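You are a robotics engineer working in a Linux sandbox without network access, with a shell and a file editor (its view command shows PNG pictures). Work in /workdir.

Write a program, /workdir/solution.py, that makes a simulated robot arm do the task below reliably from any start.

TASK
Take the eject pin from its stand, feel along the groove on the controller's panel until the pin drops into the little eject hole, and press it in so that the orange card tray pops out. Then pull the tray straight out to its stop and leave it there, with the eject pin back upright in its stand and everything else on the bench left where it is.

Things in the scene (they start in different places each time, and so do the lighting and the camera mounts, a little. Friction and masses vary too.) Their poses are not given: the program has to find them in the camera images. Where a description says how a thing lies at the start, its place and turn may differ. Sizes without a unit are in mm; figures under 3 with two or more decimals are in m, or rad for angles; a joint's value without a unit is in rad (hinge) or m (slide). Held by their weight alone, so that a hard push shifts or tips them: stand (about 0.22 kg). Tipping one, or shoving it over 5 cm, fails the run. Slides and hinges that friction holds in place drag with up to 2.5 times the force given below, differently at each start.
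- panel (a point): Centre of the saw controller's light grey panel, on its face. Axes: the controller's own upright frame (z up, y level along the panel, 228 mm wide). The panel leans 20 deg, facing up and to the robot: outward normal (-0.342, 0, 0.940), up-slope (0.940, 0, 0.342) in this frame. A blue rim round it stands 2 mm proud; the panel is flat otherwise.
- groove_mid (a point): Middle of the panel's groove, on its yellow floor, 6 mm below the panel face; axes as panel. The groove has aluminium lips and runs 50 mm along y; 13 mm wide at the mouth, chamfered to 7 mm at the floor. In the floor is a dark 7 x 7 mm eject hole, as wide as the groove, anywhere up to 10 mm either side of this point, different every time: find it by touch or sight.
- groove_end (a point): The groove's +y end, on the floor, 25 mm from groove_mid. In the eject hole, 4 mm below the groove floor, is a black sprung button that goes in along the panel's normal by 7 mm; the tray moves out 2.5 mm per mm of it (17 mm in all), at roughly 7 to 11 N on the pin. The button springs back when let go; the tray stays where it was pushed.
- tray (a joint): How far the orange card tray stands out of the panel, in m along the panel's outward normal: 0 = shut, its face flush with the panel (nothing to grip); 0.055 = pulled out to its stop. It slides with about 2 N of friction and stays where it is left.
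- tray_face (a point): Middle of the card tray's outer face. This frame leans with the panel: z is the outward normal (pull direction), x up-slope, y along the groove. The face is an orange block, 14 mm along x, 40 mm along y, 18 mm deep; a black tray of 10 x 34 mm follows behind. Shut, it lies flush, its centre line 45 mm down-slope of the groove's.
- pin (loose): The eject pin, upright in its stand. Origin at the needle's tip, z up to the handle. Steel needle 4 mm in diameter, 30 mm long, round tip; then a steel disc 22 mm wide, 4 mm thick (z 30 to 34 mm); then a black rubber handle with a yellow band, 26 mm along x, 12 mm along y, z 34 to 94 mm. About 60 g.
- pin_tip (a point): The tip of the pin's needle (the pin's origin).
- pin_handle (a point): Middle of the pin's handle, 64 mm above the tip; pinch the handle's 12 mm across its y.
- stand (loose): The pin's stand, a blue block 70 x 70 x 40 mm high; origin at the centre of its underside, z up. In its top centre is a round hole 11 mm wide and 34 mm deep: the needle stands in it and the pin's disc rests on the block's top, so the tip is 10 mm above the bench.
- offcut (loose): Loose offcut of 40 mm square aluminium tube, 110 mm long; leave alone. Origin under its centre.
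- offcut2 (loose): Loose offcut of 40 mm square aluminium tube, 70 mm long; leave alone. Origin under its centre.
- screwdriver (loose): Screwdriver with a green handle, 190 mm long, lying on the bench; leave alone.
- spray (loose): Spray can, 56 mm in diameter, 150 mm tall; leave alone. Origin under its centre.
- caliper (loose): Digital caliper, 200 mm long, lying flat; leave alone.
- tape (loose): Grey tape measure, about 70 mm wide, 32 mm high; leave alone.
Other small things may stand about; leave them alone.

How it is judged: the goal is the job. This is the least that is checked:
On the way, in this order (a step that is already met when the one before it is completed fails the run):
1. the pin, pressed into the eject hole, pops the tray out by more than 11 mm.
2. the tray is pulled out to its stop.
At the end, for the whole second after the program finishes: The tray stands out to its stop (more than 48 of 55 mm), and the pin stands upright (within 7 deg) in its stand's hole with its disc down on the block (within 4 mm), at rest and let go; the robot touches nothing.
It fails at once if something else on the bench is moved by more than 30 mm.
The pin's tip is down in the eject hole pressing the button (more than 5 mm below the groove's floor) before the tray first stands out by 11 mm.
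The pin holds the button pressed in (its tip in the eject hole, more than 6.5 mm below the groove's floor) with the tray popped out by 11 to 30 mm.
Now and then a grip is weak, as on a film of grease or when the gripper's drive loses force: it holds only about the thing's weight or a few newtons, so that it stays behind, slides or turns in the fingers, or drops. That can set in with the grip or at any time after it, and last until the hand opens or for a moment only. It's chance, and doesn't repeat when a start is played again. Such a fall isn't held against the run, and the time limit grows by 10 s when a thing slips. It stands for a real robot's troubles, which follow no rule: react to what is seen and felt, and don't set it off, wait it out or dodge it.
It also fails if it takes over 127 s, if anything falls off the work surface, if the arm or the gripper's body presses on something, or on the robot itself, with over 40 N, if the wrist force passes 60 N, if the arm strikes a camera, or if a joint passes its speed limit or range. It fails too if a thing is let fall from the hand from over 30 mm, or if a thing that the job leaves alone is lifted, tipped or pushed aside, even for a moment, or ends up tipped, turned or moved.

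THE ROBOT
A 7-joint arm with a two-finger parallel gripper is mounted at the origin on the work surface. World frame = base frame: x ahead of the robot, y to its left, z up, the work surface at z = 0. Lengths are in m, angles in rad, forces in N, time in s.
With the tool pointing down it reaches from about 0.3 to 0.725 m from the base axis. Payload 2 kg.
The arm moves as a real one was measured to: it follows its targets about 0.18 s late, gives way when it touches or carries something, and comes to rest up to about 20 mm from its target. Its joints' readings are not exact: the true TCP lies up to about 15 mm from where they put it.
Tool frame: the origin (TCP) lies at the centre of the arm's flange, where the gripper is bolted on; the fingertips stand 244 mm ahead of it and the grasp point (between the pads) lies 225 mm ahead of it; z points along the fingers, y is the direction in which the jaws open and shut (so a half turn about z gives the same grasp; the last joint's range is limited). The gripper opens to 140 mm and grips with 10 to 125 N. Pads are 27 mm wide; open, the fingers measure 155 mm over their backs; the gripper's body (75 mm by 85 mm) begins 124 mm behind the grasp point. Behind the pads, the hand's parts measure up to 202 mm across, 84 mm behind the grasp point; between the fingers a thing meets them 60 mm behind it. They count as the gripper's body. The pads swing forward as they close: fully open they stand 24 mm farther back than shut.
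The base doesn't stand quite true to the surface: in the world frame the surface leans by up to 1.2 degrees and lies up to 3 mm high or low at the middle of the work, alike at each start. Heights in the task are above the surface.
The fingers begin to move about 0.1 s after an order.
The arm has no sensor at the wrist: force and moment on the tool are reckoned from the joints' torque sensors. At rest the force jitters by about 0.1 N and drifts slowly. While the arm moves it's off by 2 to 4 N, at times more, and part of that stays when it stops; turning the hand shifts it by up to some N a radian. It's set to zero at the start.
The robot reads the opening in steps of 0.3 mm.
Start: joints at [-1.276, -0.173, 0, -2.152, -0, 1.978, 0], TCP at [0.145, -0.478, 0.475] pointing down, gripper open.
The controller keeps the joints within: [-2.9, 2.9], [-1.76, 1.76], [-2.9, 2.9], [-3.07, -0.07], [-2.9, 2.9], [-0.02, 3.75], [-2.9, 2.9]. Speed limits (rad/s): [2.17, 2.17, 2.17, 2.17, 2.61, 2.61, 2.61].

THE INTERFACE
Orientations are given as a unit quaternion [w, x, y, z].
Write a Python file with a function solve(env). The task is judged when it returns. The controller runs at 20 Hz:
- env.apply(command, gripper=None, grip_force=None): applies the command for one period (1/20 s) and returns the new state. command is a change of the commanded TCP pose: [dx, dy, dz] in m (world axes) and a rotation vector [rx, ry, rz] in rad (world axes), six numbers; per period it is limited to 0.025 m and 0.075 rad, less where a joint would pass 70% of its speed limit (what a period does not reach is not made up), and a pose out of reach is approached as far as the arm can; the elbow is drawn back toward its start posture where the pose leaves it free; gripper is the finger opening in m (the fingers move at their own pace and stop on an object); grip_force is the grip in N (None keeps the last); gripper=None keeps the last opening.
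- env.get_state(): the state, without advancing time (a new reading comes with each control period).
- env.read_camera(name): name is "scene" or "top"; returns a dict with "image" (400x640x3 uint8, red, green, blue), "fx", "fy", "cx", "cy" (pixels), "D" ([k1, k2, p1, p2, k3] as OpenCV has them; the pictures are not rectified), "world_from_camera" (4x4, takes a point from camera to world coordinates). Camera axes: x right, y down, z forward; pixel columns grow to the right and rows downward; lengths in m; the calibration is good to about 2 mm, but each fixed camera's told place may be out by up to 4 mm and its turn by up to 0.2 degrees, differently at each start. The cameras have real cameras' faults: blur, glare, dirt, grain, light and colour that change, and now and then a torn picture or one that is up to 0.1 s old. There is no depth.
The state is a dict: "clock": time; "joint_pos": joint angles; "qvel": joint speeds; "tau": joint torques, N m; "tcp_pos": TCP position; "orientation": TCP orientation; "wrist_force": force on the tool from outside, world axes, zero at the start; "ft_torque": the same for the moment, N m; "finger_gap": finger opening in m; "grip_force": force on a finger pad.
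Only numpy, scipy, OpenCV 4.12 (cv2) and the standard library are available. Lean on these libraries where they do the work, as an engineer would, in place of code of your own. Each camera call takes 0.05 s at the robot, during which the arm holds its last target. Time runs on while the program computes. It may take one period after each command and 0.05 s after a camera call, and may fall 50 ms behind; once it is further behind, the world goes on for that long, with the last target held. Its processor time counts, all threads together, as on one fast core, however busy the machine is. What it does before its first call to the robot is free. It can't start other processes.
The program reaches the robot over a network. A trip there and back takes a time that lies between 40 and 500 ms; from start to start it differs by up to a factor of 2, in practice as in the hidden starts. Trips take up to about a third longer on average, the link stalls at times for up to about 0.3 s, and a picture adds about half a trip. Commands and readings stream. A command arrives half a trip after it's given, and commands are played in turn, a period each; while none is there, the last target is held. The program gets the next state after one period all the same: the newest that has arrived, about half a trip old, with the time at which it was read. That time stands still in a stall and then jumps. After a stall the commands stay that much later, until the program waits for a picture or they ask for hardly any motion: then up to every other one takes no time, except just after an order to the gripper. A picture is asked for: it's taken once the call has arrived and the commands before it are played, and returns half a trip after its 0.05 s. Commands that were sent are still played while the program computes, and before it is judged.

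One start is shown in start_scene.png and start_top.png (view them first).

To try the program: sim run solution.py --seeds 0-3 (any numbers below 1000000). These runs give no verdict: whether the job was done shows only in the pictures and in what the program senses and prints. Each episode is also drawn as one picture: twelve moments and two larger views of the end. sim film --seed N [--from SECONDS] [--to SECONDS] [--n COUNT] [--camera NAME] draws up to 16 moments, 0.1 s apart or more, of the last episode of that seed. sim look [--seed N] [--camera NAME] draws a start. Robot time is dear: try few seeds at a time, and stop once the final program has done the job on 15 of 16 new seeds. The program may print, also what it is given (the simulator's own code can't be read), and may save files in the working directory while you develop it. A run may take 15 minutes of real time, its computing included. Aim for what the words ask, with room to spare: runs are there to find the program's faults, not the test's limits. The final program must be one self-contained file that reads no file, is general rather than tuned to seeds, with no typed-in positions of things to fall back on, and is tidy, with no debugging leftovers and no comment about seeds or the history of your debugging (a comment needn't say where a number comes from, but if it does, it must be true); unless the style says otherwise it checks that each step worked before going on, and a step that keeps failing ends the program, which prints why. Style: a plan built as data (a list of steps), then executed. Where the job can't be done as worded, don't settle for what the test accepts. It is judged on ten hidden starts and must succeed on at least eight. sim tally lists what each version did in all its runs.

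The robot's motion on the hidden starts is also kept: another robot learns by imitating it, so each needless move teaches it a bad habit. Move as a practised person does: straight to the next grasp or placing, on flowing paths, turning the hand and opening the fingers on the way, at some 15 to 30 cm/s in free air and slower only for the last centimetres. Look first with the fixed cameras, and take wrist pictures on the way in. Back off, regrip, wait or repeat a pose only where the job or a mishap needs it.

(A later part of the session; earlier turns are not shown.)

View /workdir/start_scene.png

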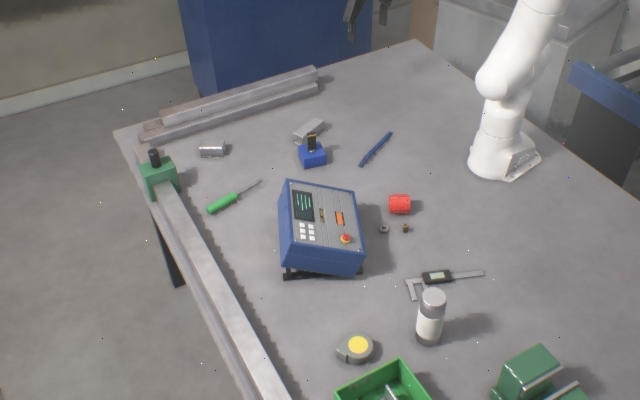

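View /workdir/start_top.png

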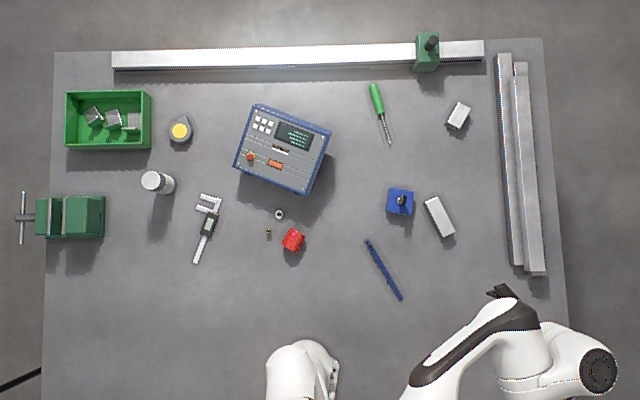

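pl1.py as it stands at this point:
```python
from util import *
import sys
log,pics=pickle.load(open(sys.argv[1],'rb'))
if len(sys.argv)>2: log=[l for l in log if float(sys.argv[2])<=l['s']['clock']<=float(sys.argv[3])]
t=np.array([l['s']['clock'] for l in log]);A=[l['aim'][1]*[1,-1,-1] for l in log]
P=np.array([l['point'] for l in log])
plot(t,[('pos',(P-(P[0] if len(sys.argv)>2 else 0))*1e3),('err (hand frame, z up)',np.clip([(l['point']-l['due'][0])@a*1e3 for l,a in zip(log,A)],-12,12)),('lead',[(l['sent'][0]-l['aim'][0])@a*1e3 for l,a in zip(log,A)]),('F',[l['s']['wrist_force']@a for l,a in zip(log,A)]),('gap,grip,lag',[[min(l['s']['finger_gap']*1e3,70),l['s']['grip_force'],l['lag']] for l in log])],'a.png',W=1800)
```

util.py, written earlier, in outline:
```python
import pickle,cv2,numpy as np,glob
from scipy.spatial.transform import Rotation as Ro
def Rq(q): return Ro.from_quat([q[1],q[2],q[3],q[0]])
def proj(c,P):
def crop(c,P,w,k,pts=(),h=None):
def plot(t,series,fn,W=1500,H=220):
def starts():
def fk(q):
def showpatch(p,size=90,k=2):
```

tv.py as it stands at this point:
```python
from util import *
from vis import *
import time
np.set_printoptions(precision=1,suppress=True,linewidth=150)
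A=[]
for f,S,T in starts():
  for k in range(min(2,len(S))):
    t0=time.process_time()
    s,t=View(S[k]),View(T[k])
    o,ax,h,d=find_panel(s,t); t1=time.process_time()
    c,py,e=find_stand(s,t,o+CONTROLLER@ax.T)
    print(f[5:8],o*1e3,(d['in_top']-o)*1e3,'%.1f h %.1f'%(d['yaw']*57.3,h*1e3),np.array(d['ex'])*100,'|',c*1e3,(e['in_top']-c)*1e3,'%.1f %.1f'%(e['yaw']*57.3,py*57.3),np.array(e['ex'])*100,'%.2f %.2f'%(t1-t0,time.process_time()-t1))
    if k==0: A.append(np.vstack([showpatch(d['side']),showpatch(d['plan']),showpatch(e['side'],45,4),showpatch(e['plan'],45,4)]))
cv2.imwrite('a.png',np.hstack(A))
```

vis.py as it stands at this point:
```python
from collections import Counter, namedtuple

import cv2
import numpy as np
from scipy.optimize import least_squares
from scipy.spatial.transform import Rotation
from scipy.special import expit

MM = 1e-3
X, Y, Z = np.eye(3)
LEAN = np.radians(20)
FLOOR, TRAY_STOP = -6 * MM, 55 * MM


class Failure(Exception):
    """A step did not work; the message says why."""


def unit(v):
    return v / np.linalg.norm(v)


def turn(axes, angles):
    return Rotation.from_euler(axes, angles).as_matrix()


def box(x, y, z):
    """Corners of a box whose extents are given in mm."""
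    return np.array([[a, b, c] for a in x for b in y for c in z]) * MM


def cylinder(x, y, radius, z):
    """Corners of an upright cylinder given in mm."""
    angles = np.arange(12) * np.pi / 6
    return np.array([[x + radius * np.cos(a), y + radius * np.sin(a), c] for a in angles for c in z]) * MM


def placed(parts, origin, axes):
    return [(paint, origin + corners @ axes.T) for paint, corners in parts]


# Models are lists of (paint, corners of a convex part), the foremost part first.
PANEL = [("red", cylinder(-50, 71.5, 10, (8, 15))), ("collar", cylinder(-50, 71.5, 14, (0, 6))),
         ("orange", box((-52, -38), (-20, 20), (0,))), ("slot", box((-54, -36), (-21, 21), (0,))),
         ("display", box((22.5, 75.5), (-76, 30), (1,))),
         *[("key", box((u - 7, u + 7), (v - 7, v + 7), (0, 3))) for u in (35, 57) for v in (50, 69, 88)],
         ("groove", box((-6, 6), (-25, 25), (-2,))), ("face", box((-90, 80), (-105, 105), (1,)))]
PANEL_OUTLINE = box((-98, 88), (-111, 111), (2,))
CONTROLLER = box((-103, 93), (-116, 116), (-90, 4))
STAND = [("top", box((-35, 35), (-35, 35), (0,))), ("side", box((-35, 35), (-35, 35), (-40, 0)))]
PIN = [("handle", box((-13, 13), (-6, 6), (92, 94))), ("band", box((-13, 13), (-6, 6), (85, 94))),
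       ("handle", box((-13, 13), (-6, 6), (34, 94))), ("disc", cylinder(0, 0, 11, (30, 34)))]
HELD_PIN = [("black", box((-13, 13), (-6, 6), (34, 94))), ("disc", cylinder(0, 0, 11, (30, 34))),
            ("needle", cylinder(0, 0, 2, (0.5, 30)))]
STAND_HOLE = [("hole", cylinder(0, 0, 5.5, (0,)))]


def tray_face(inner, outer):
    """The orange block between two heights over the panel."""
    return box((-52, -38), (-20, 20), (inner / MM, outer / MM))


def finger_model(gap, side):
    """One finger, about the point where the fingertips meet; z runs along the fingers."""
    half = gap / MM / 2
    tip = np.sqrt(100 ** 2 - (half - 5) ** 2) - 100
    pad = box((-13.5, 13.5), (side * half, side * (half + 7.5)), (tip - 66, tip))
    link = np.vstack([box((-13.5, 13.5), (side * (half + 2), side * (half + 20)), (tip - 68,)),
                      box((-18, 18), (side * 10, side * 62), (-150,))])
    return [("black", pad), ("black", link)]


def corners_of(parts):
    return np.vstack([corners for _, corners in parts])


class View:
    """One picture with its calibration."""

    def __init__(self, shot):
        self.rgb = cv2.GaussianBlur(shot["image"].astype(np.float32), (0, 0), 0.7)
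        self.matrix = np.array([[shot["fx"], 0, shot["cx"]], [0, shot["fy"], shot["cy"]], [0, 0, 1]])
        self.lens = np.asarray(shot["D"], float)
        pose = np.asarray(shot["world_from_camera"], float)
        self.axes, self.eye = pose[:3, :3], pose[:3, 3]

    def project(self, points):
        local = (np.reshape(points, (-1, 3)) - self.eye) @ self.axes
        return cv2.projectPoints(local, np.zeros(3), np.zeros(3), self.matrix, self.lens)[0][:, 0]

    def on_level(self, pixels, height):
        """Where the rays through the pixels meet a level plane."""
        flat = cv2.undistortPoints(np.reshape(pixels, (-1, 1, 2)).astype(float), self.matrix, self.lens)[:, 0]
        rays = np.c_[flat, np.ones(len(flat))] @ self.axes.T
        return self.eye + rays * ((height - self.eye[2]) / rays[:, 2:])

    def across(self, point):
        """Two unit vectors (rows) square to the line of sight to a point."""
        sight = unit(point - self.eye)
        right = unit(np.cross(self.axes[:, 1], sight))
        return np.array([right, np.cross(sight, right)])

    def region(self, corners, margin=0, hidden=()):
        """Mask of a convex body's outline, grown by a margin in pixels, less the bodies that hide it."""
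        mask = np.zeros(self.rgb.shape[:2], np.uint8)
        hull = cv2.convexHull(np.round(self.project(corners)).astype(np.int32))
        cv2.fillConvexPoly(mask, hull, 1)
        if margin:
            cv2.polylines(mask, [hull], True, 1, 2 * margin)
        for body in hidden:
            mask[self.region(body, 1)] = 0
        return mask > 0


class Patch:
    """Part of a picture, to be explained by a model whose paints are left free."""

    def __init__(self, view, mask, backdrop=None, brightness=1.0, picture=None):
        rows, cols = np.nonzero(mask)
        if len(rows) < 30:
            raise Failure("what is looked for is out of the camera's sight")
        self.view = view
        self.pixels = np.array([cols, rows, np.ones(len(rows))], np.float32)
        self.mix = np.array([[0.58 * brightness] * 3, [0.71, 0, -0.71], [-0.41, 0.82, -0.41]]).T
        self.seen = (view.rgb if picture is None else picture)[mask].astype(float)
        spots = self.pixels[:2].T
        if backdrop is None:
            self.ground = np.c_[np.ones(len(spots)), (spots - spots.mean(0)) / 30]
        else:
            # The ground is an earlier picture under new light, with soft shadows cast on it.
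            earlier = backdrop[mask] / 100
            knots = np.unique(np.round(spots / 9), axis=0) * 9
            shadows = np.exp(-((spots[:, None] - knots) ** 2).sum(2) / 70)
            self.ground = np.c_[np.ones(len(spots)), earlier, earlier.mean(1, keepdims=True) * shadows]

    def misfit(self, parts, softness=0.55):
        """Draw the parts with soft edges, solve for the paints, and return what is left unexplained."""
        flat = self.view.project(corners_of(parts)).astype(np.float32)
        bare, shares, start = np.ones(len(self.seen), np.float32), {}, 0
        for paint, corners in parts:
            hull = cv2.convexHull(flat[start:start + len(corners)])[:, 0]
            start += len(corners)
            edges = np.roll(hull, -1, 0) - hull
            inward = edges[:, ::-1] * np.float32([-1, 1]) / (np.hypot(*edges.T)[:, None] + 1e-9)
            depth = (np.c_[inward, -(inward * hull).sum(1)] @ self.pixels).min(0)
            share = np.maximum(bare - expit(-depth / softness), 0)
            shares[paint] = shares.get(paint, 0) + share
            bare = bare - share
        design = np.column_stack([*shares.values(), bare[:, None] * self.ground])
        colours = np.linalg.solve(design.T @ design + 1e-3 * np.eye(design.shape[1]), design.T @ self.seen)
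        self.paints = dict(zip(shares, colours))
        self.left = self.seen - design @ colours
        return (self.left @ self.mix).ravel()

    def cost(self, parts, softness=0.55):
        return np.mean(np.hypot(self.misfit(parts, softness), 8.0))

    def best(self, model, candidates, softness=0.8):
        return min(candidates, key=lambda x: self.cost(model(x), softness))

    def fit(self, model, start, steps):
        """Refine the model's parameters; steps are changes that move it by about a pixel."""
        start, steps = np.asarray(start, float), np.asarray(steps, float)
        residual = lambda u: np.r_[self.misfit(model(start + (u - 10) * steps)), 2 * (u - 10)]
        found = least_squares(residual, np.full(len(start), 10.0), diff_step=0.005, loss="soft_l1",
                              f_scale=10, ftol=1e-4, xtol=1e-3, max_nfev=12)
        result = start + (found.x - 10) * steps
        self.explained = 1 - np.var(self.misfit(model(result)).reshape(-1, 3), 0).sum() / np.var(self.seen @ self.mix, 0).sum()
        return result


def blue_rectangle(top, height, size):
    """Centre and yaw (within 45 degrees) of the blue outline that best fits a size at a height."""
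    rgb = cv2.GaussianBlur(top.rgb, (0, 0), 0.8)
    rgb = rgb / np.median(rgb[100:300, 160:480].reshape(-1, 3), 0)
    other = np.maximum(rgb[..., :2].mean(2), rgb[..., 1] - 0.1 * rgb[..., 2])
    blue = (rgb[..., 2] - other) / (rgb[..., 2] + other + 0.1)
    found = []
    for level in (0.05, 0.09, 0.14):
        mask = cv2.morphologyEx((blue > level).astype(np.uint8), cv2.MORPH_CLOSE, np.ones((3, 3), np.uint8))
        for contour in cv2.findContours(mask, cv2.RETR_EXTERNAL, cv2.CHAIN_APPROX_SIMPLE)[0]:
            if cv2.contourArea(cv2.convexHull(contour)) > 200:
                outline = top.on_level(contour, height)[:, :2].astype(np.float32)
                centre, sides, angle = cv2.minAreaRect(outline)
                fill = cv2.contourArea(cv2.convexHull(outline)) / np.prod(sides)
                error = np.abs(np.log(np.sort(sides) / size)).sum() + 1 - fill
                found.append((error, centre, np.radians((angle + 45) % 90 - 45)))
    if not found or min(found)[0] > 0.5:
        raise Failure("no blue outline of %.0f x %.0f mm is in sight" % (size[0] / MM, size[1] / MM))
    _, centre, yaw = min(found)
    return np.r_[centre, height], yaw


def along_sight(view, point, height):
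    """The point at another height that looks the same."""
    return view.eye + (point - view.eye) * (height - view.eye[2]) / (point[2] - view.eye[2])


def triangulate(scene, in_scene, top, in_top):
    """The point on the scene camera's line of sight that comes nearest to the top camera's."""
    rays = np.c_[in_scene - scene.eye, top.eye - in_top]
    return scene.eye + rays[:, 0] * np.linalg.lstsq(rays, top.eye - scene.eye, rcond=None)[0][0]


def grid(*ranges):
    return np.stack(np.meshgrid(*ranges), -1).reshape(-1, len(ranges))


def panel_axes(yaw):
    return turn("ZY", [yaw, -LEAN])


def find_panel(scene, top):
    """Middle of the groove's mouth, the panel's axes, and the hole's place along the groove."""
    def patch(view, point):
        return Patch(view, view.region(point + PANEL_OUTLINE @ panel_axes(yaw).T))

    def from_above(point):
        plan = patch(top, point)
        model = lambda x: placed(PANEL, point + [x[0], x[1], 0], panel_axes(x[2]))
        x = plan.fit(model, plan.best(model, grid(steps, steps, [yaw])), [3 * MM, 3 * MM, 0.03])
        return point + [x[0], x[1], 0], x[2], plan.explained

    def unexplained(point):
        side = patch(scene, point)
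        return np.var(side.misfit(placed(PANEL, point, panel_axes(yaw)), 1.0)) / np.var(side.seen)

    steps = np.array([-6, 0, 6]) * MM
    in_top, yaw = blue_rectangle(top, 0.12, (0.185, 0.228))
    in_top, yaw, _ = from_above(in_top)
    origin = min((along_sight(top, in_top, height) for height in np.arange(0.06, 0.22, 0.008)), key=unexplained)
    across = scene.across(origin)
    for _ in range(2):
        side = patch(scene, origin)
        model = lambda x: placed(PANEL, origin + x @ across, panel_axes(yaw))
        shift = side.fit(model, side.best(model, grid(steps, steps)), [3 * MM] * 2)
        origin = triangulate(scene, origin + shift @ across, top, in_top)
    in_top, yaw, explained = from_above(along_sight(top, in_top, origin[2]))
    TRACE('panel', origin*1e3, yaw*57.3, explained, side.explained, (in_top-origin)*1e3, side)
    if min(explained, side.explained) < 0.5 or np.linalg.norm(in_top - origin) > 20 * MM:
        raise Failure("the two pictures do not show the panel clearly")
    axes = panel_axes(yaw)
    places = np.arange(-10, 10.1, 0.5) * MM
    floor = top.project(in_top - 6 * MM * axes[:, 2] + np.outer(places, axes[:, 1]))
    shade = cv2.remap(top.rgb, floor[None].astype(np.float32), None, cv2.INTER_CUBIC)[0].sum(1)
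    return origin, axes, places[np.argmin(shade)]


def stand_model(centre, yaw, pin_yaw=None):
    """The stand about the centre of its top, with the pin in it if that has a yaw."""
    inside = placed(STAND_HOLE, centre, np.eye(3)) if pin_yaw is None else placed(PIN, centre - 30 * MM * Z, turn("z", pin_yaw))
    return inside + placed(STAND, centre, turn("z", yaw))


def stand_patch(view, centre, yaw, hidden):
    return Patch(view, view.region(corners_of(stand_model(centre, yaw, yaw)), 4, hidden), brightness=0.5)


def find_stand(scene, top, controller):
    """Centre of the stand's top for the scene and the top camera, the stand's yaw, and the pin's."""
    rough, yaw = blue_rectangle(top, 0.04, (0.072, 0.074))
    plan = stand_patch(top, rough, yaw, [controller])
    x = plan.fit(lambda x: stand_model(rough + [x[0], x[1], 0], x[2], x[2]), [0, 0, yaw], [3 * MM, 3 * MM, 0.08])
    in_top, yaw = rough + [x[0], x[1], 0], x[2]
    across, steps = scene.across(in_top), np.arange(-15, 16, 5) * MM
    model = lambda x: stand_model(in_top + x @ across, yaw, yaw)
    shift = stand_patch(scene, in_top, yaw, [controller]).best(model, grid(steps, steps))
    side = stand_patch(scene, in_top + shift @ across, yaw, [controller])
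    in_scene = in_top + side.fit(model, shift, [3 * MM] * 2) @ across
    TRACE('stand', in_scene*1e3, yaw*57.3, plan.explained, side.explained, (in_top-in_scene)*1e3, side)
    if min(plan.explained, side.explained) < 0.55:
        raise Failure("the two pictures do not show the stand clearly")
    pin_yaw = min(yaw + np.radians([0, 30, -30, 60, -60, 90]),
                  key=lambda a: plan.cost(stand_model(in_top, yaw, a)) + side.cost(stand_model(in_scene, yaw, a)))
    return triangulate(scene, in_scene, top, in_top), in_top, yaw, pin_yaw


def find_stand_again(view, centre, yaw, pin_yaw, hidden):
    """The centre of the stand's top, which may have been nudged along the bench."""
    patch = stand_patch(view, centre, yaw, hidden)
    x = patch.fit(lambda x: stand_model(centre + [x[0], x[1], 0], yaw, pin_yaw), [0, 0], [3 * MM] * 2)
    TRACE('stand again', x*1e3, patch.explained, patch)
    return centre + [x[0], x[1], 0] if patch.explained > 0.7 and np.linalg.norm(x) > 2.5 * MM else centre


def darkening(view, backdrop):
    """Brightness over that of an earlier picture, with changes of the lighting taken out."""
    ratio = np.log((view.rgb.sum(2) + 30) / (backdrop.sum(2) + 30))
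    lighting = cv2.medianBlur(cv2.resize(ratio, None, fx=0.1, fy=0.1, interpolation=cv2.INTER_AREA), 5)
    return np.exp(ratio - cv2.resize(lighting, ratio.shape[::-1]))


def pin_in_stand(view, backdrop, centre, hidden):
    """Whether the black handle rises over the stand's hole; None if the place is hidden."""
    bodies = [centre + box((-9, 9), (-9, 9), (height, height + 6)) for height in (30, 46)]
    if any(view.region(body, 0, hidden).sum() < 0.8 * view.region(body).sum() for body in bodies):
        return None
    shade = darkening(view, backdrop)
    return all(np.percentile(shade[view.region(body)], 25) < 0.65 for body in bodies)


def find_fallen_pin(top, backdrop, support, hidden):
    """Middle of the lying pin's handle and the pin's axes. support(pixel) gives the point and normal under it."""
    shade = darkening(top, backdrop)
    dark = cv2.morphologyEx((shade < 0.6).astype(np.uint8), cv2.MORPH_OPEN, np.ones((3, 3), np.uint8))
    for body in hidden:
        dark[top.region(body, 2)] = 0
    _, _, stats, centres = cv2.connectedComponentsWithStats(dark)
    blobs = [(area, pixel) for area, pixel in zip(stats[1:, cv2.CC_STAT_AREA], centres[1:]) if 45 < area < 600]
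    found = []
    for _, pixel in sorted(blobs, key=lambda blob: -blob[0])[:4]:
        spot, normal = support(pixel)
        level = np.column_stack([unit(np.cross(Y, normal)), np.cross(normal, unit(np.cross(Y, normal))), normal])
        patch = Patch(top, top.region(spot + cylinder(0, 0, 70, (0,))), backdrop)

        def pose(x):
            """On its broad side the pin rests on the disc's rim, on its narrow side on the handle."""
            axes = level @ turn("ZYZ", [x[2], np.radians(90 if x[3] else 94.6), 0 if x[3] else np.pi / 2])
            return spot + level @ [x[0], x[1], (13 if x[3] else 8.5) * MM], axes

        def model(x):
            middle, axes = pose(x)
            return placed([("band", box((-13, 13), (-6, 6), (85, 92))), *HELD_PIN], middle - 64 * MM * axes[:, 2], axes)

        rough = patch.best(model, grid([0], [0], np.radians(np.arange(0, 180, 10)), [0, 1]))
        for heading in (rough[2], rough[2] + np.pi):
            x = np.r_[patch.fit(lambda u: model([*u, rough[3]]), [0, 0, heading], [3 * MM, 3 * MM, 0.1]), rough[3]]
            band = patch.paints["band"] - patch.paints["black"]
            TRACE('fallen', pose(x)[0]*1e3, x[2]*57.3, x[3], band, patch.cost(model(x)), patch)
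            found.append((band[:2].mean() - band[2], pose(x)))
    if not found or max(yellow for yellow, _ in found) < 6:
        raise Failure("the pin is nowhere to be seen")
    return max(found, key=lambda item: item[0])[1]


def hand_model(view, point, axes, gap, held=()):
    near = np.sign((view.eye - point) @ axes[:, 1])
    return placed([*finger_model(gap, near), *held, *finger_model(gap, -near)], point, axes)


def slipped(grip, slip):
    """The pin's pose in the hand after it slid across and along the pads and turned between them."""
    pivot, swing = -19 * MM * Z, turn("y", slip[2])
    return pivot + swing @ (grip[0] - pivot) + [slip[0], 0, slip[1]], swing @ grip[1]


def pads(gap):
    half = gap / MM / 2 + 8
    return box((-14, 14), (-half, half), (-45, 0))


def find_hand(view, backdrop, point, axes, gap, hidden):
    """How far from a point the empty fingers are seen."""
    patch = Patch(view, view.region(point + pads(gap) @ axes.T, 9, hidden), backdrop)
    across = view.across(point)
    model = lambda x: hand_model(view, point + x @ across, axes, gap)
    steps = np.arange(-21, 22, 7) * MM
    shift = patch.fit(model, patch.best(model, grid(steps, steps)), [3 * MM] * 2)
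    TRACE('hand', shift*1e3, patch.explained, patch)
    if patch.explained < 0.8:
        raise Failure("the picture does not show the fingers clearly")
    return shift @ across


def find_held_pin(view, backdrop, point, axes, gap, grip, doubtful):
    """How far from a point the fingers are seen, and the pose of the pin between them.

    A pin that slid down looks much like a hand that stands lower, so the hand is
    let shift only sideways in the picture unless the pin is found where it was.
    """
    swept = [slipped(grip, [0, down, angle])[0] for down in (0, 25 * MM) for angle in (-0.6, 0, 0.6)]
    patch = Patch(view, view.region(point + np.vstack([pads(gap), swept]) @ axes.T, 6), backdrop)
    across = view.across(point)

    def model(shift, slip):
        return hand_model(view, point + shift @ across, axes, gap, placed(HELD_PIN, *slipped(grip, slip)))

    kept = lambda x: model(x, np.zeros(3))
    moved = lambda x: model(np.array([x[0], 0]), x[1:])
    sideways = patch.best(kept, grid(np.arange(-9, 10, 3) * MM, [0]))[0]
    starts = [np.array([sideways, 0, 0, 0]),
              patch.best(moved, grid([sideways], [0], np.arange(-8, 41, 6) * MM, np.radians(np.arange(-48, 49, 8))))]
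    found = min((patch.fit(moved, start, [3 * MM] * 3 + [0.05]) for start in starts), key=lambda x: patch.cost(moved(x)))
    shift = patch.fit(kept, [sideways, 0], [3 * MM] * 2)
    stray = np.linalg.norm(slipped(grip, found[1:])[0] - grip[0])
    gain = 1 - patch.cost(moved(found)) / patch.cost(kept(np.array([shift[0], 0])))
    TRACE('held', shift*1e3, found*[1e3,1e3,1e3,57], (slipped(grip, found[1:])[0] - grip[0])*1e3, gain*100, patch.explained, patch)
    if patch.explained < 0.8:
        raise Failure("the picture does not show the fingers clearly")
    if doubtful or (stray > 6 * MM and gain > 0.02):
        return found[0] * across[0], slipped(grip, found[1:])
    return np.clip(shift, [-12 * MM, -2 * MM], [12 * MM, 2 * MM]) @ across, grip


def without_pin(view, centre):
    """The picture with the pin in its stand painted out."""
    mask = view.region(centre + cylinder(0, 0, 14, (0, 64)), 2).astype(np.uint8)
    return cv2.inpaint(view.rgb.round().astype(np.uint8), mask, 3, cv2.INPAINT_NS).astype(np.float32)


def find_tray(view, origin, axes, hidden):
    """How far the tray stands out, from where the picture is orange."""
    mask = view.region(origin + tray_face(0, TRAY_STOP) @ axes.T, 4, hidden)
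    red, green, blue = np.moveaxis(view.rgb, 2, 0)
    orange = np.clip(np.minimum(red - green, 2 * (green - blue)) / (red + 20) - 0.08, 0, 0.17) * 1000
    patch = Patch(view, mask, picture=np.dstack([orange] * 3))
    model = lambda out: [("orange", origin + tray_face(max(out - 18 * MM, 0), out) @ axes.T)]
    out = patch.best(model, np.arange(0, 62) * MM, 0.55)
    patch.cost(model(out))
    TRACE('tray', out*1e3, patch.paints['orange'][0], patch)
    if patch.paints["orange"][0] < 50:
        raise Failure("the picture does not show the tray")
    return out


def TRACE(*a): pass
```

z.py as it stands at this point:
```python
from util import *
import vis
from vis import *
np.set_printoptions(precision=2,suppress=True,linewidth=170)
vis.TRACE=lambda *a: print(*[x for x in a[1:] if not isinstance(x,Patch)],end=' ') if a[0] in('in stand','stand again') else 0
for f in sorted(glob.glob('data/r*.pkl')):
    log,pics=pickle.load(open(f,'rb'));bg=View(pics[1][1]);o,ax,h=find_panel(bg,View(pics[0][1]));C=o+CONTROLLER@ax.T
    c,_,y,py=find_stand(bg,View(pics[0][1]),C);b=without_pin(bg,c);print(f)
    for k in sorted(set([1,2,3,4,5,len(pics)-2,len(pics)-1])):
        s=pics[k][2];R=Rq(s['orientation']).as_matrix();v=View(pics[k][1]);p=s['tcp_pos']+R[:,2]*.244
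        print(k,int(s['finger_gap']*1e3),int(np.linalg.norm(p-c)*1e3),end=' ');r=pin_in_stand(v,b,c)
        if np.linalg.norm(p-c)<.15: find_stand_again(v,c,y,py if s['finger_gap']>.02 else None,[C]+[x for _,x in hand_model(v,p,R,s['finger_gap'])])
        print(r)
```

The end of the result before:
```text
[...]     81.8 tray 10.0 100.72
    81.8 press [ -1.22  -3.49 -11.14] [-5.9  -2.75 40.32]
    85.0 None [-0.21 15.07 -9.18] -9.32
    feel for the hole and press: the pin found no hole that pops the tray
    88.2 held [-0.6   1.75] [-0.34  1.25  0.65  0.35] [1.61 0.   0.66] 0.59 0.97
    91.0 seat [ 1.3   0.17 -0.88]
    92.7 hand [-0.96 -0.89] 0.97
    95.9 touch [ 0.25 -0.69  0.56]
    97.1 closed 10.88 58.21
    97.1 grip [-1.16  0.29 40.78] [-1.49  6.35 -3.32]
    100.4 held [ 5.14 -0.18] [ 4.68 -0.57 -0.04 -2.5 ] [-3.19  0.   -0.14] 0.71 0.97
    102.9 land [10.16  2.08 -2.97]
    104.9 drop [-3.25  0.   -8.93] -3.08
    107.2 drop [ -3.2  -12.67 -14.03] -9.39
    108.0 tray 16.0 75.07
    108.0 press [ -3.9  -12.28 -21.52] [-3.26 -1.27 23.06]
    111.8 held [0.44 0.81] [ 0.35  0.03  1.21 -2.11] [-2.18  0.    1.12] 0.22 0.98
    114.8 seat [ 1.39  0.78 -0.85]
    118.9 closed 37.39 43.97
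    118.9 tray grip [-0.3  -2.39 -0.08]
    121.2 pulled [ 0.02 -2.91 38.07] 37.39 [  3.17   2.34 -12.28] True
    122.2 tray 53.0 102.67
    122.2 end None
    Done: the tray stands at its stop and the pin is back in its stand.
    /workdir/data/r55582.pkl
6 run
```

```bash
cd /workdir; python3 pl1.py data/r55582.pkl 4 25; cat > z.py <<'E'
from util import *
log,pics=pickle.load(open('data/r28092.pkl','rb'))
cv2.imwrite('b.png',cv2.resize(np.hstack([pics[0][1]['image'],pics[1][1]['image']])[:,:,::-1],None,fx=1.5,fy=1.5))
log,pics=pickle.load(open('data/r55582.pkl','rb'))
np.set_printoptions(precision=1,suppress=True,linewidth=170)
for l in log:
    if 6.5<l['s']['clock']<8: print('%.2f'%l['s']['clock'],l['point']*1e3,'%.1f %.1f'%(l['due'][0][2]*1e3,l['aim'][0][2]*1e3),l['s']['wrist_force'],l['lag'])
cv2.imwrite('c.png',np.hstack([crop(pics[k][1],pics[k][2]['tcp_pos']+Rq(pics[k][2]['orientation']).apply([0,0,.27]),70,4,h=90) for k in(2,3,4,5,12,15,16)]))
E
python3 z.py
```

View /workdir/a.png

View /workdir/b.png

View /workdir/c.png

```text
6.53 [ 418.9 -171.4   70.2] 73.2 47.3 [-2.7 -1.9  1. ] 9.488102269121574
6.57 [ 419.  -171.3   67.2] 68.7 46.3 [-2.   0.1  0.8] 9.488102269121574
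6.57 [ 419.  -171.3   67.2] 64.6 45.3 [-2.   0.1  0.8] 9.488102269121574
6.57 [ 419.  -171.3   67.2] 60.9 44.3 [-2.   0.1  0.8] 9.488102269121574
6.57 [ 419.  -171.3   67.2] 57.6 43.3 [-2.   0.1  0.8] 9.488102269121574
6.57 [ 419.  -171.3   67.2] 54.7 42.3 [-2.   0.1  0.8] 9.488102269121574
6.57 [ 419.  -171.3   67.2] 52.3 41.3 [-2.   0.1  0.8] 9.488102269121574
6.88 [ 419.1 -171.2   49.6] 50.2 40.3 [-2.7 -0.4  2.5] 9.488102269121574
6.90 [ 419.2 -171.2   48.8] 48.5 39.3 [-3.1 -1.   2.9] 9.488102269121574
6.95 [ 419.1 -171.2   47.5] 47.3 38.3 [-2.  -0.9  0.8] 9.488102269121574
7.02 [ 419.1 -171.1   46.4] 46.3 37.3 [-2.3 -1.1  1.8] 9.488102269121574
7.08 [ 419.1 -171.1   46.1] 45.3 36.3 [-1.5 -1.2  2. ] 9.488102269121574
7.13 [ 419.2 -171.2   46. ] 44.3 35.3 [-1.9 -1.4  1.9] 9.488102269121574
7.17 [ 419.3 -171.2   46. ] 43.3 34.3 [-1.5 -2.1  2.1] 9.488102269121574
7.21 [ 419.4 -171.3   45.9] 42.3 33.3 [-1.8 -1.9  2.3] 9.488102269121574
7.28 [ 419.5 -171.4   45.6] 41.3 32.3 [-2.  -1.7  1.6] 9.488102269121574
7.33 [ 419.5 -171.4   45.1] 45.6 45.7 [-3.2 -1.   1.4] 9.488102269121574
7.36 [ 419.5 -171.4   44.8] 45.6 46.2 [-3.1 -0.5  1.6] 9.488102269121574
7.40 [ 419.5 -171.4   44.2] 45.6 47.4 [-3.3 -1.3  1.8] 9.488102269121574
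7.47 [ 419.4 -171.4   42.9] 45.6 49.1 [-2.8 -0.7  2.3] 9.488102269121574
7.52 [ 419.4 -171.4   41.8] 45.6 51.0 [-2.9 -0.3  1.9] 9.488102269121574
7.58 [ 419.3 -171.3   40.5] 45.6 52.7 [-2.6  0.1  2.3] 9.488102269121574
7.62 [ 419.3 -171.3   39.3] 45.6 53.9 [-2.5  0.   1.8] 9.488102269121574
7.68 [ 419.3 -171.3   37.9] 45.6 54.5 [-3.2 -0.2  1.4] 9.488102269121574
7.72 [ 419.4 -171.5   37.4] 45.6 54.6 [-5.5  1.4  6.8] 9.488102269121574
7.77 [ 419.7 -171.7   37.4] 45.7 54.6 [-5.3  0.6  6.4] 9.488102269121574
7.82 [ 419.7 -171.7   37.4] 46.2 54.6 [-4.7  0.3  5. ] 9.488102269121574
7.88 [ 419.7 -171.7   37.4] 47.4 54.6 [-4.6  0.1  5.9] 9.488102269121574
7.92 [ 419.7 -171.6   37.4] 49.1 54.6 [-4.8  0.   6.6] 9.488102269121574
7.97 [ 419.9 -171.7   37.7] 51.0 54.6 [-3.7  0.   0.5] 9.488102269121574
```

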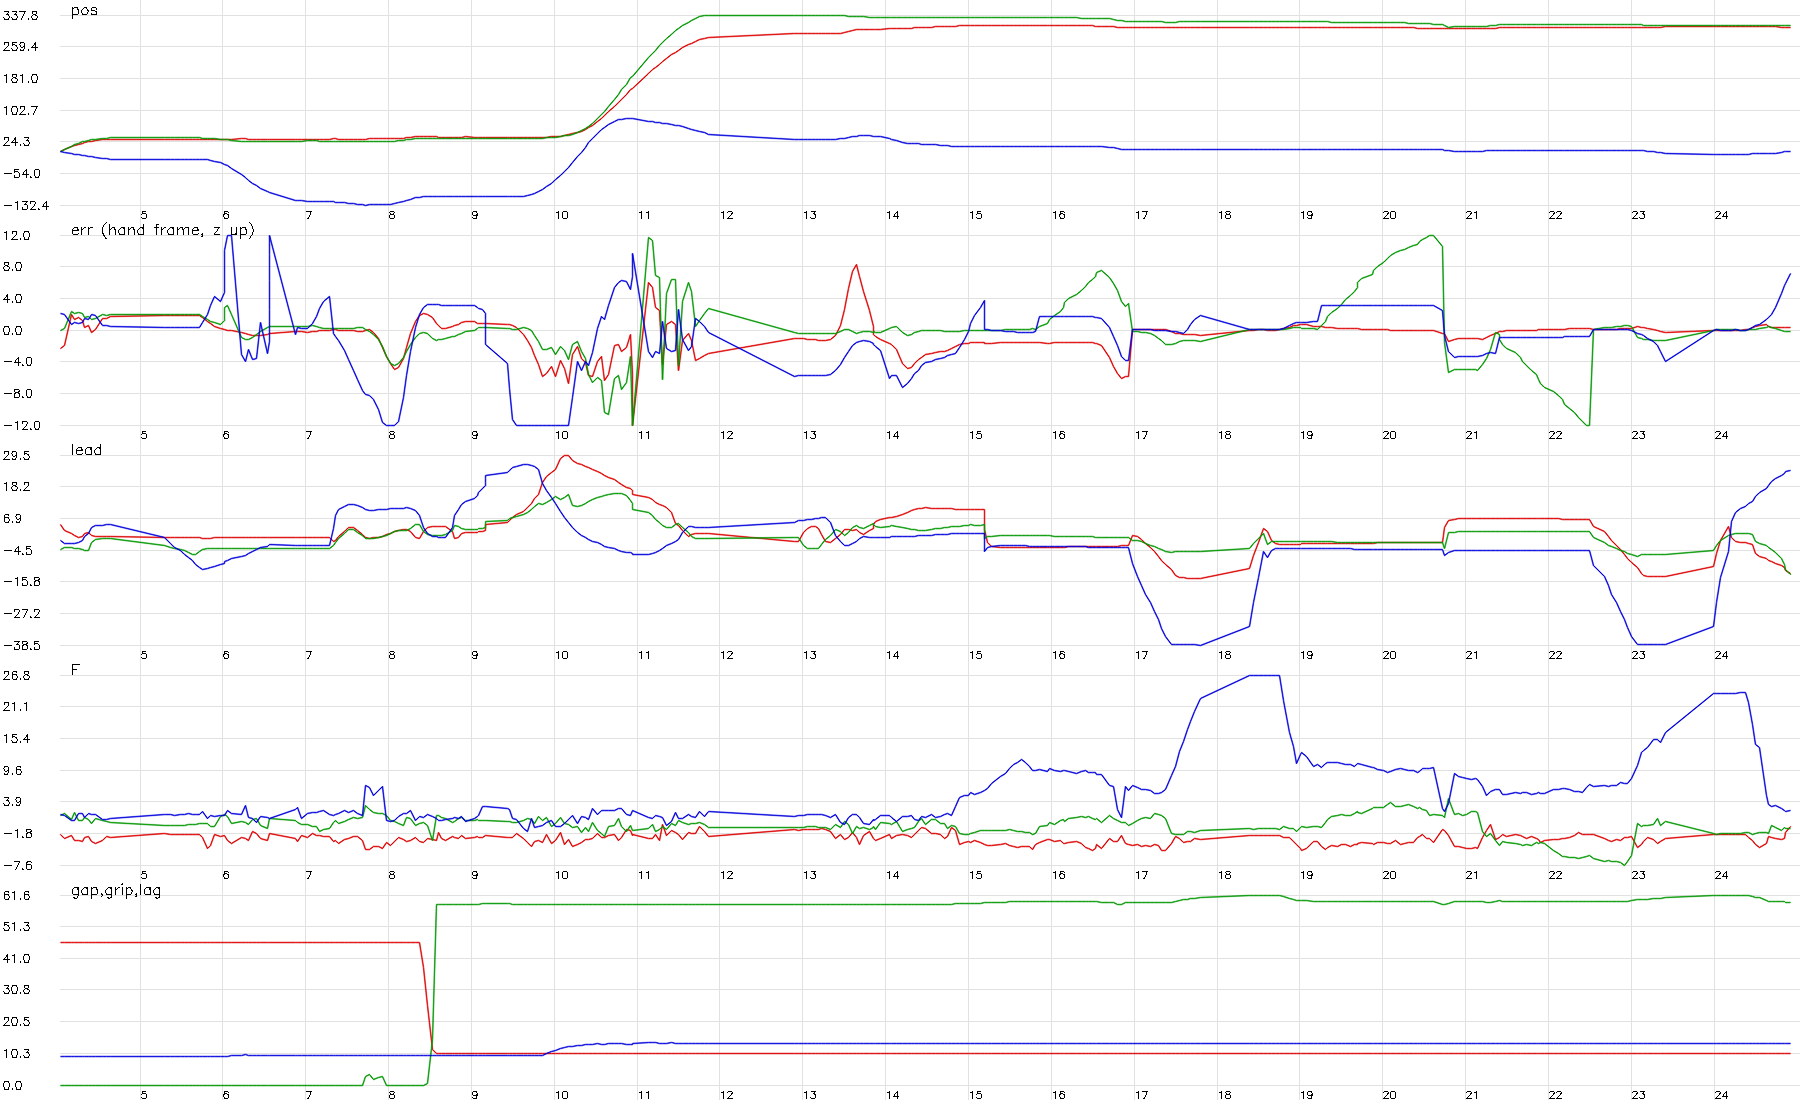

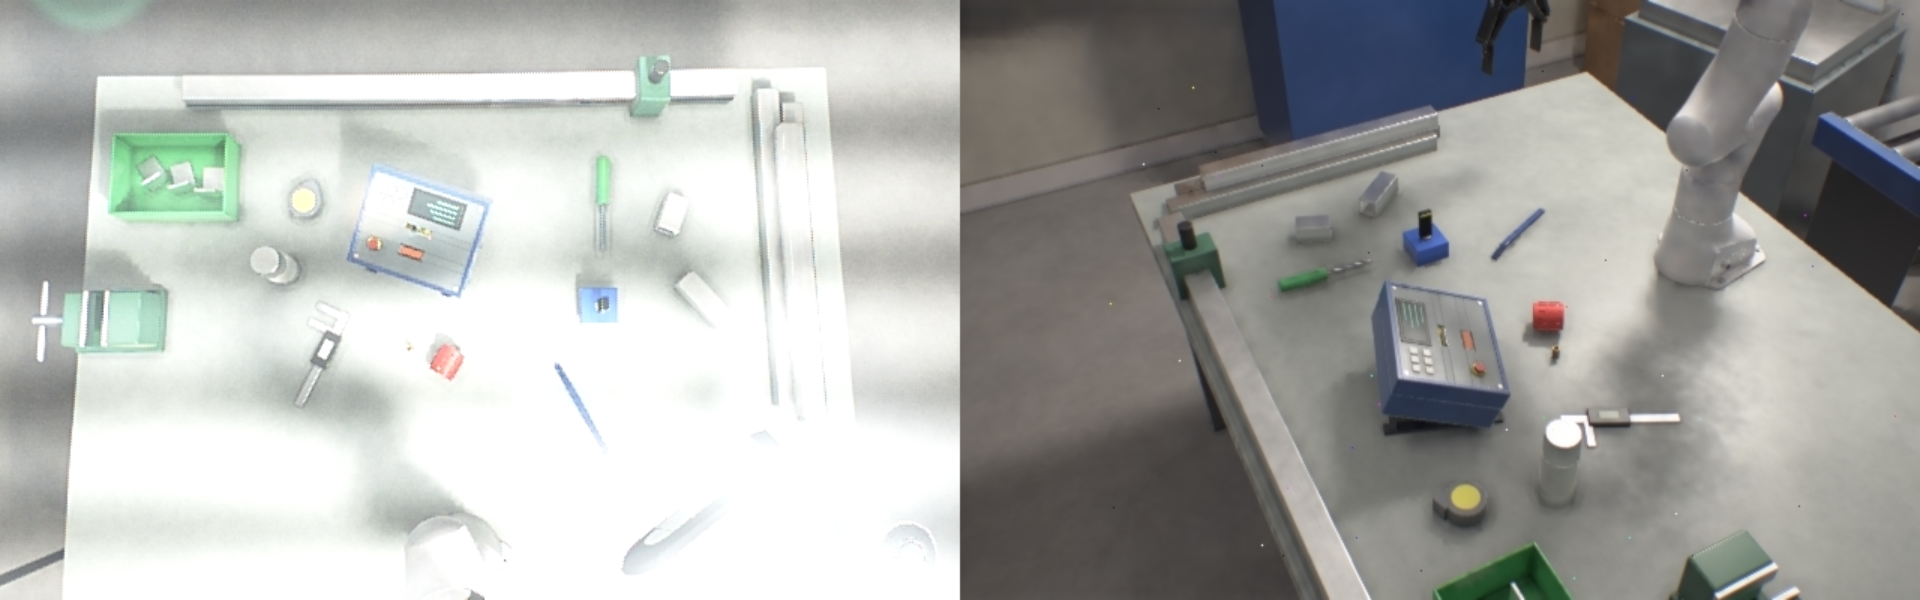

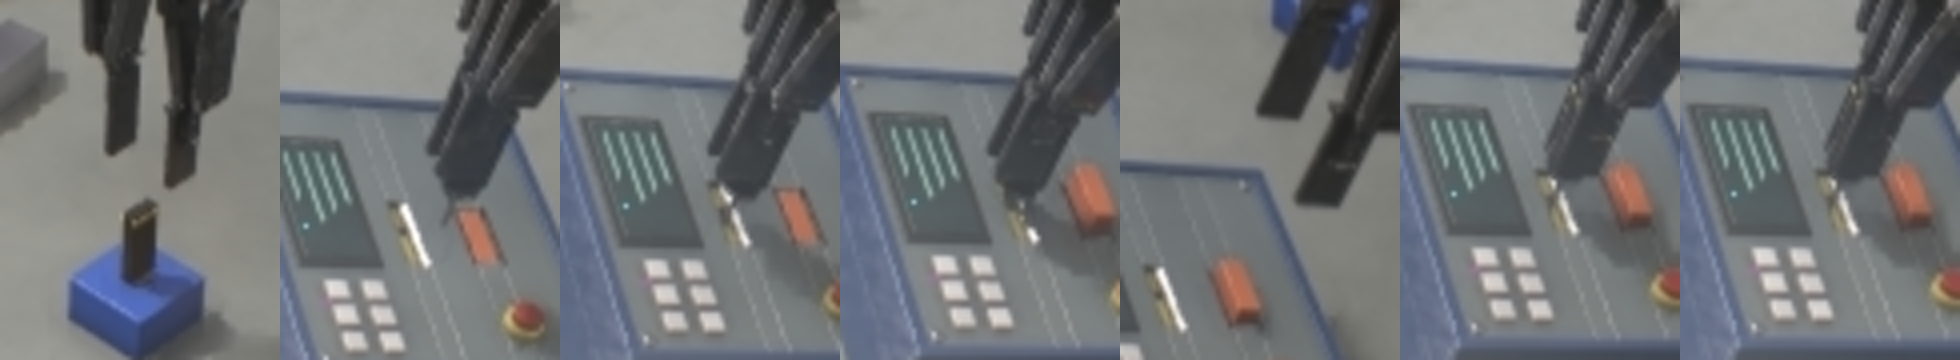

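```bash
cd /workdir; python3 - <<'E'
s=open('vis.py').read()
a=s.index('def blue_rectangle');b=s.index('def along_sight')
s=s[:a]+'''def spot(top, height, parts, yaws, hidden=()):
    """Rough place and yaw of a model on a level, by matching its colour contrasts in a plan view."""
    cell = 4 * MM

    def contrasts(rgb):
        opponent = rgb @ opponent_mix(0.25).astype(np.float32)
        return opponent - cv2.GaussianBlur(opponent, (0, 0), 6)

    xs, ys = np.arange(0.15, 0.95, cell), np.arange(-0.6, 0.6, cell)
    rows, columns = np.meshgrid(xs, ys, indexing="ij")
    local = (np.dstack([rows, columns, np.full_like(rows, height)]) - top.eye) @ top.axes
    ideal = (local[..., :2] / local[..., 2:] * np.diag(top.matrix)[:2] + top.matrix[:2, 2]).astype(np.float32)
    plan = contrasts(cv2.remap(cv2.undistort(top.rgb, top.matrix, top.lens), ideal, None, cv2.INTER_LINEAR))
    for body in hidden:
        outline = (top.on_level(top.project(body), height)[:, 1::-1] - [ys[0], xs[0]]) / cell
        cv2.fillConvexPoly(plan, cv2.convexHull(outline.astype(np.int32)), (0, 0, 0))
    half = int(np.linalg.norm(corners_of(parts)[:, :2], axis=1).max() / cell) + 3
    found = []
    for yaw in yaws:
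        drawing = np.full((2 * half + 1, 2 * half + 1, 3), 140, np.uint8)
        for paint, corners in reversed(placed(parts, 0, turn("z", yaw))):
            outline = cv2.convexHull(((corners[:, 1::-1] / cell + half) * 16).astype(np.int32))
            cv2.fillConvexPoly(drawing, outline, COLOURS[paint], cv2.LINE_AA, 4)
        template = contrasts(cv2.GaussianBlur(drawing.astype(np.float32), (0, 0), 0.7))
        power = cv2.boxFilter((plan ** 2).sum(2), -1, drawing.shape[:2])[half:-half, half:-half]
        match = cv2.matchTemplate(plan, template, cv2.TM_CCORR) / np.sqrt(power + 20) / np.linalg.norm(template)
        _, score, _, (column, row) = cv2.minMaxLoc(match / len(drawing))
        found.append((score, xs[row + half], ys[column + half], yaw))
    score, x, y, yaw = max(found)
    TRACE('spot', score)
    return np.array([x, y, height]), yaw


'''+s[b:]
s=s.replace("self.mix = np.array([[0.58 * brightness] * 3, [0.71, 0, -0.71], [-0.41, 0.82, -0.41]]).T","self.mix = opponent_mix(brightness)")
s=s.replace('''class View:''','''def opponent_mix(brightness):
    """From red, green and blue to a weighted brightness and two colour differences."""
    return np.array([[0.58 * brightness] * 3, [0.71, 0, -0.71], [-0.41, 0.82, -0.41]]).T


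class View:''')
s=s.replace('''PANEL_OUTLINE =''','''RIM = [("rim", box((-99, 89), (-114, 114), (2,)))]
PANEL_OUTLINE =''')
s=s.replace('''STAND_HOLE =''','''COLOURS = {"red": (200, 60, 50), "collar": (200, 170, 80), "orange": (230, 130, 80), "slot": (90, 80, 75),
           "display": (60, 85, 80), "key": (230, 230, 230), "groove": (140, 130, 80), "face": (145, 145, 145),
           "rim": (70, 95, 160), "top": (65, 90, 185), "side": (65, 90, 185), "disc": (120, 120, 130),
           "handle": (50, 50, 50), "band": (50, 50, 50)}
STAND_HOLE =''')
s=s.replace("blue_rectangle(top, 0.12, (0.185, 0.228))","spot(top, 0.13, placed(PANEL + RIM, 0, panel_axes(0)), np.radians(np.arange(-42, 43, 6)))")
s=s.replace("blue_rectangle(top, 0.04, (0.072, 0.074))","spot(top, 0.04, stand_model(np.zeros(3), 0, 0), np.radians(np.arange(-40, 46, 15)), [controller])")
# haze
s=s.replace('''            self.ground = np.c_[np.ones(len(spots)), (spots - spots.mean(0)) / 30]
''','''            self.ground = np.ones((len(spots), 1))
''').replace('''        if backdrop is None:
''','''        u, v = ((spots - spots.mean(0)) / 30).T
        self.haze = np.c_[u, v, u * u, u * v, v * v]
        if backdrop is None:
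''').replace("bare[:, None] * self.ground])","bare[:, None] * self.ground, self.haze])")
s=s.replace('''        self.explained = 1 - np.var(self.misfit(model(result)).reshape(-1, 3), 0).sum() / np.var(self.seen @ self.mix, 0).sum()
''','''        self.explained = self.explains(model(result))
''').replace('''    def best(self''','''    def explains(self, parts, softness=0.55):
        """The share of the patch's contrast that the parts account for."""
        smooth = np.c_[np.ones(len(self.seen)), self.haze]
        contrast = (self.seen - smooth @ np.linalg.lstsq(smooth, self.seen, rcond=None)[0]) @ self.mix
        return 1 - np.sum(self.misfit(parts, softness) ** 2) / np.sum(contrast ** 2)

    def best(self''')
a=s.index("    def unexplained(point)");b=s.index("    steps = np.array([-6")
s=s[:a]+'''    def from_the_side(point):
        return patch(scene, point).explains(placed(PANEL, point, panel_axes(yaw)), 1.0)

'''+s[b:]
s=s.replace("origin = min((along_sight","origin = max((along_sight").replace("key=unexplained","key=from_the_side")
# contrast-relative tests
a=s.index('def pin_in_stand');b=s.index('def find_fallen_pin')
s=s[:a]+'''def handle_shade(view, backdrop, centre, hidden=()):
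    """How dark the picture is where the handle of a standing pin would be; None if that is hidden."""
    bodies = [centre + box((-9, 9), (-9, 9), (height, height + 6)) for height in (30, 46)]
    if any(view.region(body, 0, hidden).sum() < 0.8 * view.region(body).sum() for body in bodies):
        return None
    shade = darkening(view, backdrop)
    return max(np.percentile(shade[view.region(body)], 25) for body in bodies)


'''+s[b:]
s=s.replace("def find_fallen_pin(top, backdrop, support, hidden):","def find_fallen_pin(top, backdrop, dark_below, support, hidden):").replace("shade < 0.6)","shade < dark_below)")
a=s.index('def find_tray(');b=s.index('def TRACE')
s=s[:a]+'''def redness(rgb):
    return (rgb[..., 0] - rgb[..., 1]) / (rgb[..., 0] + 20)


def find_tray(view, backdrop, origin, axes, hidden):
    """How far the tray stands out, from where its colour shows. The backdrop has it shut."""
    shut = origin + tray_face(0, 0) @ axes.T
    mask = view.region(origin + tray_face(0, TRAY_STOP) @ axes.T, 4, hidden)
    grey, orange = np.median(redness(backdrop[mask])), np.percentile(redness(backdrop[view.region(shut)]), 75)
    scaled = lambda rgb: (redness(rgb) - grey) / (orange - grey)
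    other_reds = (scaled(backdrop) > 0.4) & ~view.region(shut, 3)
    mask &= cv2.dilate(other_reds.astype(np.uint8), np.ones((3, 3))) == 0
    patch = Patch(view, mask, picture=np.dstack([100 * np.clip(scaled(view.rgb), 0.15, 0.85)] * 3))
    model = lambda out: [("orange", origin + tray_face(max(out - 18 * MM, 0), out) @ axes.T)]
    out = patch.best(model, np.arange(0, 62) * MM, 0.55)
    TRACE('tray', out*1e3, patch.explains(model(out))*100, patch)
    if patch.explains(model(out)) < 0.5:
        raise Failure("the picture does not show the tray")
    return out


'''+s[b:]
open('vis.py','w').write(s)
E
mkdir -p looks; for i in $(seq 100 135); do for c in top scene; do f=$(sim look --seed $i --camera $c | awk '{print $2}'); cp $f looks/${c}_$i.png; done; done; ls looks | wc -l
cat > tv.py <<'E'
from util import *
import vis,time
from vis import *
np.set_printoptions(precision=1,suppress=True,linewidth=200)
vis.TRACE=lambda *a: print(*[round(float(x),2) if isinstance(x,(float,np.floating)) else x for x in a[1:] if not isinstance(x,Patch)],end=' | ')
L=[(f,S[0],T[0],[]) for f,S,T in starts()]
for f in sorted(glob.glob('data/r*.pkl')):
    p=pickle.load(open(f,'rb'))[1];L.append((f,p[1][1],p[0][1],p[2:]))
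for f,S,T,rest in L:
    t0=time.process_time();s,t=View(S),View(T);print('\n',f[5:11],end=' ')
    try:
        o,ax,h=find_panel(s,t);c,ct,y,py=find_stand(s,t,o+CONTROLLER@ax.T);print('%.0f %.1f t=%.2f'%(py*57.3,h*1e3,time.process_time()-t0),'%.2f %.2f'%(handle_shade(s,without_pin(s,c),c),handle_shade(t,without_pin(t,ct),ct)),end='')
    except Failure as e: print(e);continue
    vis.TRACE,old=(lambda *a: print('[%d %d]'%a[1:3],end='')),vis.TRACE
    for n,r,st,_ in rest[-4:]+rest[2:3]:
        if n=='scene':
            R=Rq(st['orientation']).as_matrix();v=View(r);find_tray(v,s.rgb,o,ax,[x for _,x in hand_model(v,st['tcp_pos']+R[:,2]*.244+[0,.005,0],R,st['finger_gap'])])
    vis.TRACE=old
E
OMP_NUM_THREADS=1 OPENBLAS_NUM_THREADS=1 python3 tv.py
```

```text
72

 g0_881 0.57 | [670.9  58.9 137.1] -17.13 0.79 0.86 [ 6.5 -4.   0. ] | 0.82 | [ 445.7 -187.8   42.8] -34.08 0.79 0.82 [ 7.1 -0.9 -2.8] | -34 8.5 t=0.50 0.37 0.57
 g2_264 0.56 | [699.7  42.3 130.5] -8.28 0.77 0.81 [-2.   1.3  0. ] | 0.84 | [ 446.9 -233.8   40.8] -24.05 0.8 0.84 [-4.1  2.9 -0.8] | -24 -2.5 t=0.44 0.36 0.59
 g3_264 0.55 | [683.1  -3.3 127. ] -14.72 0.79 0.75 [-0.7  0.4  0. ] | 0.84 | [ 564.4 -190.2   37.7] 2.2 0.79 0.93 [-3.7 -0.6  2.3] | 2 -2.5 t=0.43 0.20 0.43
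 g4_263 0.66 | [552.9  53.  125.9] -11.89 0.81 0.88 [ 6.9 -4.7  0. ] | 0.83 | [ 465.2 -254.2   34.9] -27.13 0.74 0.88 [ 4.6 -6.9  5.1] | -27 4.5 t=0.42 0.42 0.54
 g5_264 0.61 | [594.6 -32.5 127.6] 0.83 0.74 0.85 [ 0.2 -0.1  0. ] | 0.78 | [ 452.9 -230.    37.8] -0.11 0.71 0.91 [-0.5 -1.8  2.2] | -0 -1.5 t=0.40 0.39 0.65
 g6_344 0.56 | [571.6  46.3 127. ] 1.91 0.77 0.74 [-4.   2.5  0. ] | 0.84 | [ 468.2 -239.1   36.8] 20.96 0.78 0.91 [-5.9 -0.1  3.2] | 21 2.5 t=0.43 0.30 0.50
 g7_345 0.51 | [674.7  90.5 130.1] -10.45 0.65 0.83 [ 2.3 -1.5  0. ] | 0.83 | [ 449.8 -236.3   39. ] -13.89 0.78 0.84 [ 4.2 -3.1  1. ] | -14 6.5 t=0.45 0.39 0.47
 g8_345 0.5 | [682.3  42.6 128.6] 14.39 0.78 0.79 [ 6.7 -4.1  0. ] | 0.82 | [ 453.9 -267.2   36.8] -31.3 0.73 0.8 [ 3.7 -4.7  3.2] | -31 9.0 t=0.42 0.34 0.62
 g9_345 0.62 | [617.2 121.1 127.9] 12.68 0.78 0.57 [-1.4  0.9  0. ] | 0.79 | [ 445.1 -269.8   38.5] -17.24 0.77 0.9 [-2.7  0.1  1.5] | -17 -3.0 t=0.44 0.18 0.37
  0.57 | [650.5 148.6 129.1] 14.33 0.76 0.77 [-5.1  3.3  0. ] | 0.82 | [ 518.  -312.3   37.3] 4.92 0.88 0.78 [-7.3  0.8  2.7] | 5 -1.0 t=0.42 0.59 0.49
 r20056 0.56 | [699.7  42.3 130.4] -8.27 0.77 0.82 [-2.   1.3  0. ] | 0.84 | [ 446.9 -233.7   40.7] -24.05 0.8 0.84 [-4.1  2.8 -0.7] | -24 -2.5 t=0.41 0.36 0.59[18 91][19 88][18 90][18 88][19 88]
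 r21103 0.61 | [594.6 -32.6 127.7] 0.84 0.74 0.86 [ 0.2 -0.1  0. ] | 0.79 | [ 452.9 -230.    37.8] -0.04 0.72 0.92 [-0.6 -1.8  2.2] | -0 -1.5 t=0.39 0.39 0.62[3 82][18 81][18 81][53 70][3 82]
 r24144 0.62 | [617.3 121.2 127.9] 12.6 0.77 0.6 [-1.4  0.9  0. ] | 0.78 | [ 445.1 -269.8   38.5] -17.16 0.77 0.9 [-2.6  0.   1.5] | -17 -3.0 t=0.43 0.18 0.36[5 95][19 97][20 87][54 78][19 97]
 r25063 0.56 | [571.7  46.3 127. ] 1.91 0.77 0.75 [-4.2  2.6  0. ] | 0.84 | [ 468.1 -239.2   36.6] 20.55 0.78 0.91 [-6.2 -0.1  3.4] | 21 2.5 t=0.40 0.29 0.53[19 91][19 89][19 91][19 91][19 87]
 r28092 0.64 | [603.9  81.5  58. ] -17.89 0.36 0.4 [-1.6 -0.6  0. ] | the two pictures do not show the panel clearly

 r33253 0.57 | [670.9  58.8 137.7] -17.13 0.79 0.86 [ 6.4 -3.9  0. ] | 0.82 | [ 445.7 -187.8   42.8] -34.12 0.78 0.83 [ 7.1 -0.9 -2.8] | -34 8.5 t=0.45 0.37 0.57[4 82][4 79][12 89][53 91][12 89]
 r54985 0.6 | [635.3  75.7 133.7] -10.21 0.82 0.87 [ 2.6 -1.6  0. ] | 0.82 | [ 542.4 -170.6   40.5] 21.59 0.75 0.91 [ 2.5 -0.7 -0.5] | 22 9.5 t=0.41 0.34 0.66[3 84][18 93][18 92][55 81][18 93]
 r55582 0.54 | [694.1 132.  129.6] -9.78 0.78 0.66 [ 0.9 -0.6  0. ] | 0.83 | [ 418.9 -163.1   36.3] 20.11 0.74 0.82 [-1.  -3.1  3.7] | 20 -7.5 t=0.47 0.38 0.46[14 88][18 89][19 86][55 82][2 85]
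 r59291 0.51 | [674.7  90.5 130.1] -10.45 0.65 0.82 [ 2.3 -1.5  0. ] | 0.83 | [ 449.8 -236.3   39. ] -13.87 0.78 0.84 [ 4.2 -3.1  1. ] | -14 6.5 t=0.47 0.39 0.47[3 86][18 87][19 82][54 82][18 87]
 r69040 0.52 | [689.4  23.5 126.6] 6.02 0.76 0.74 [-1.2  0.8  0. ] | 0.82 | [ 501.2 -206.1   35.7] -16.53 0.79 0.87 [-4.8 -1.7  4.3] | -17 0.5 t=0.44 0.20 0.56[1 82][18 83][18 86][54 75][18 83]
 r88358 0.63 | [611.4 -22.3 125.5] -12.13 0.75 0.82 [ 0.6 -0.3  0. ] | 0.83 | [ 485.3 -217.1   36.3] -9.48 0.8 0.89 [-3.  -2.   3.7] | -9 -7.5 t=0.42 0.35 0.53[4 81][19 91][18 90][55 86][19 91]
 r88732 0.57 | [616.6 164.2 130.8] -9.64 0.82 0.74 [-0.5  0.3  0. ] | 0.82 | [ 526.6 -183.2   39.2] 5.6 0.7 0.82 [-2.8  0.5  0.8] | 6 -7.0 t=0.44 0.34 0.37[2 85][18 88][19 88][54 86][18 88]
 r91861 0.56 | [683.1  -3.3 127.1] -14.75 0.79 0.75 [-0.7  0.4  0. ] | 0.83 | [ 564.4 -190.2   37.7] 2.23 0.79 0.93 [-3.7 -0.6  2.3] | 2 -2.5 t=0.46 0.20 0.43[55 92][56 91][56 91][55 92][19 95]
 r94990 0.66 | [552.9  53.  126. ] -11.88 0.81 0.88 [ 6.8 -4.7  0. ] | 0.83 | [ 465.4 -254.2   35. ] -26.18 0.74 0.88 [ 4.6 -6.8  5. ] | -26 4.5 t=0.43 0.42 0.47[4 83][18 88][18 87][55 70][4 82]
```

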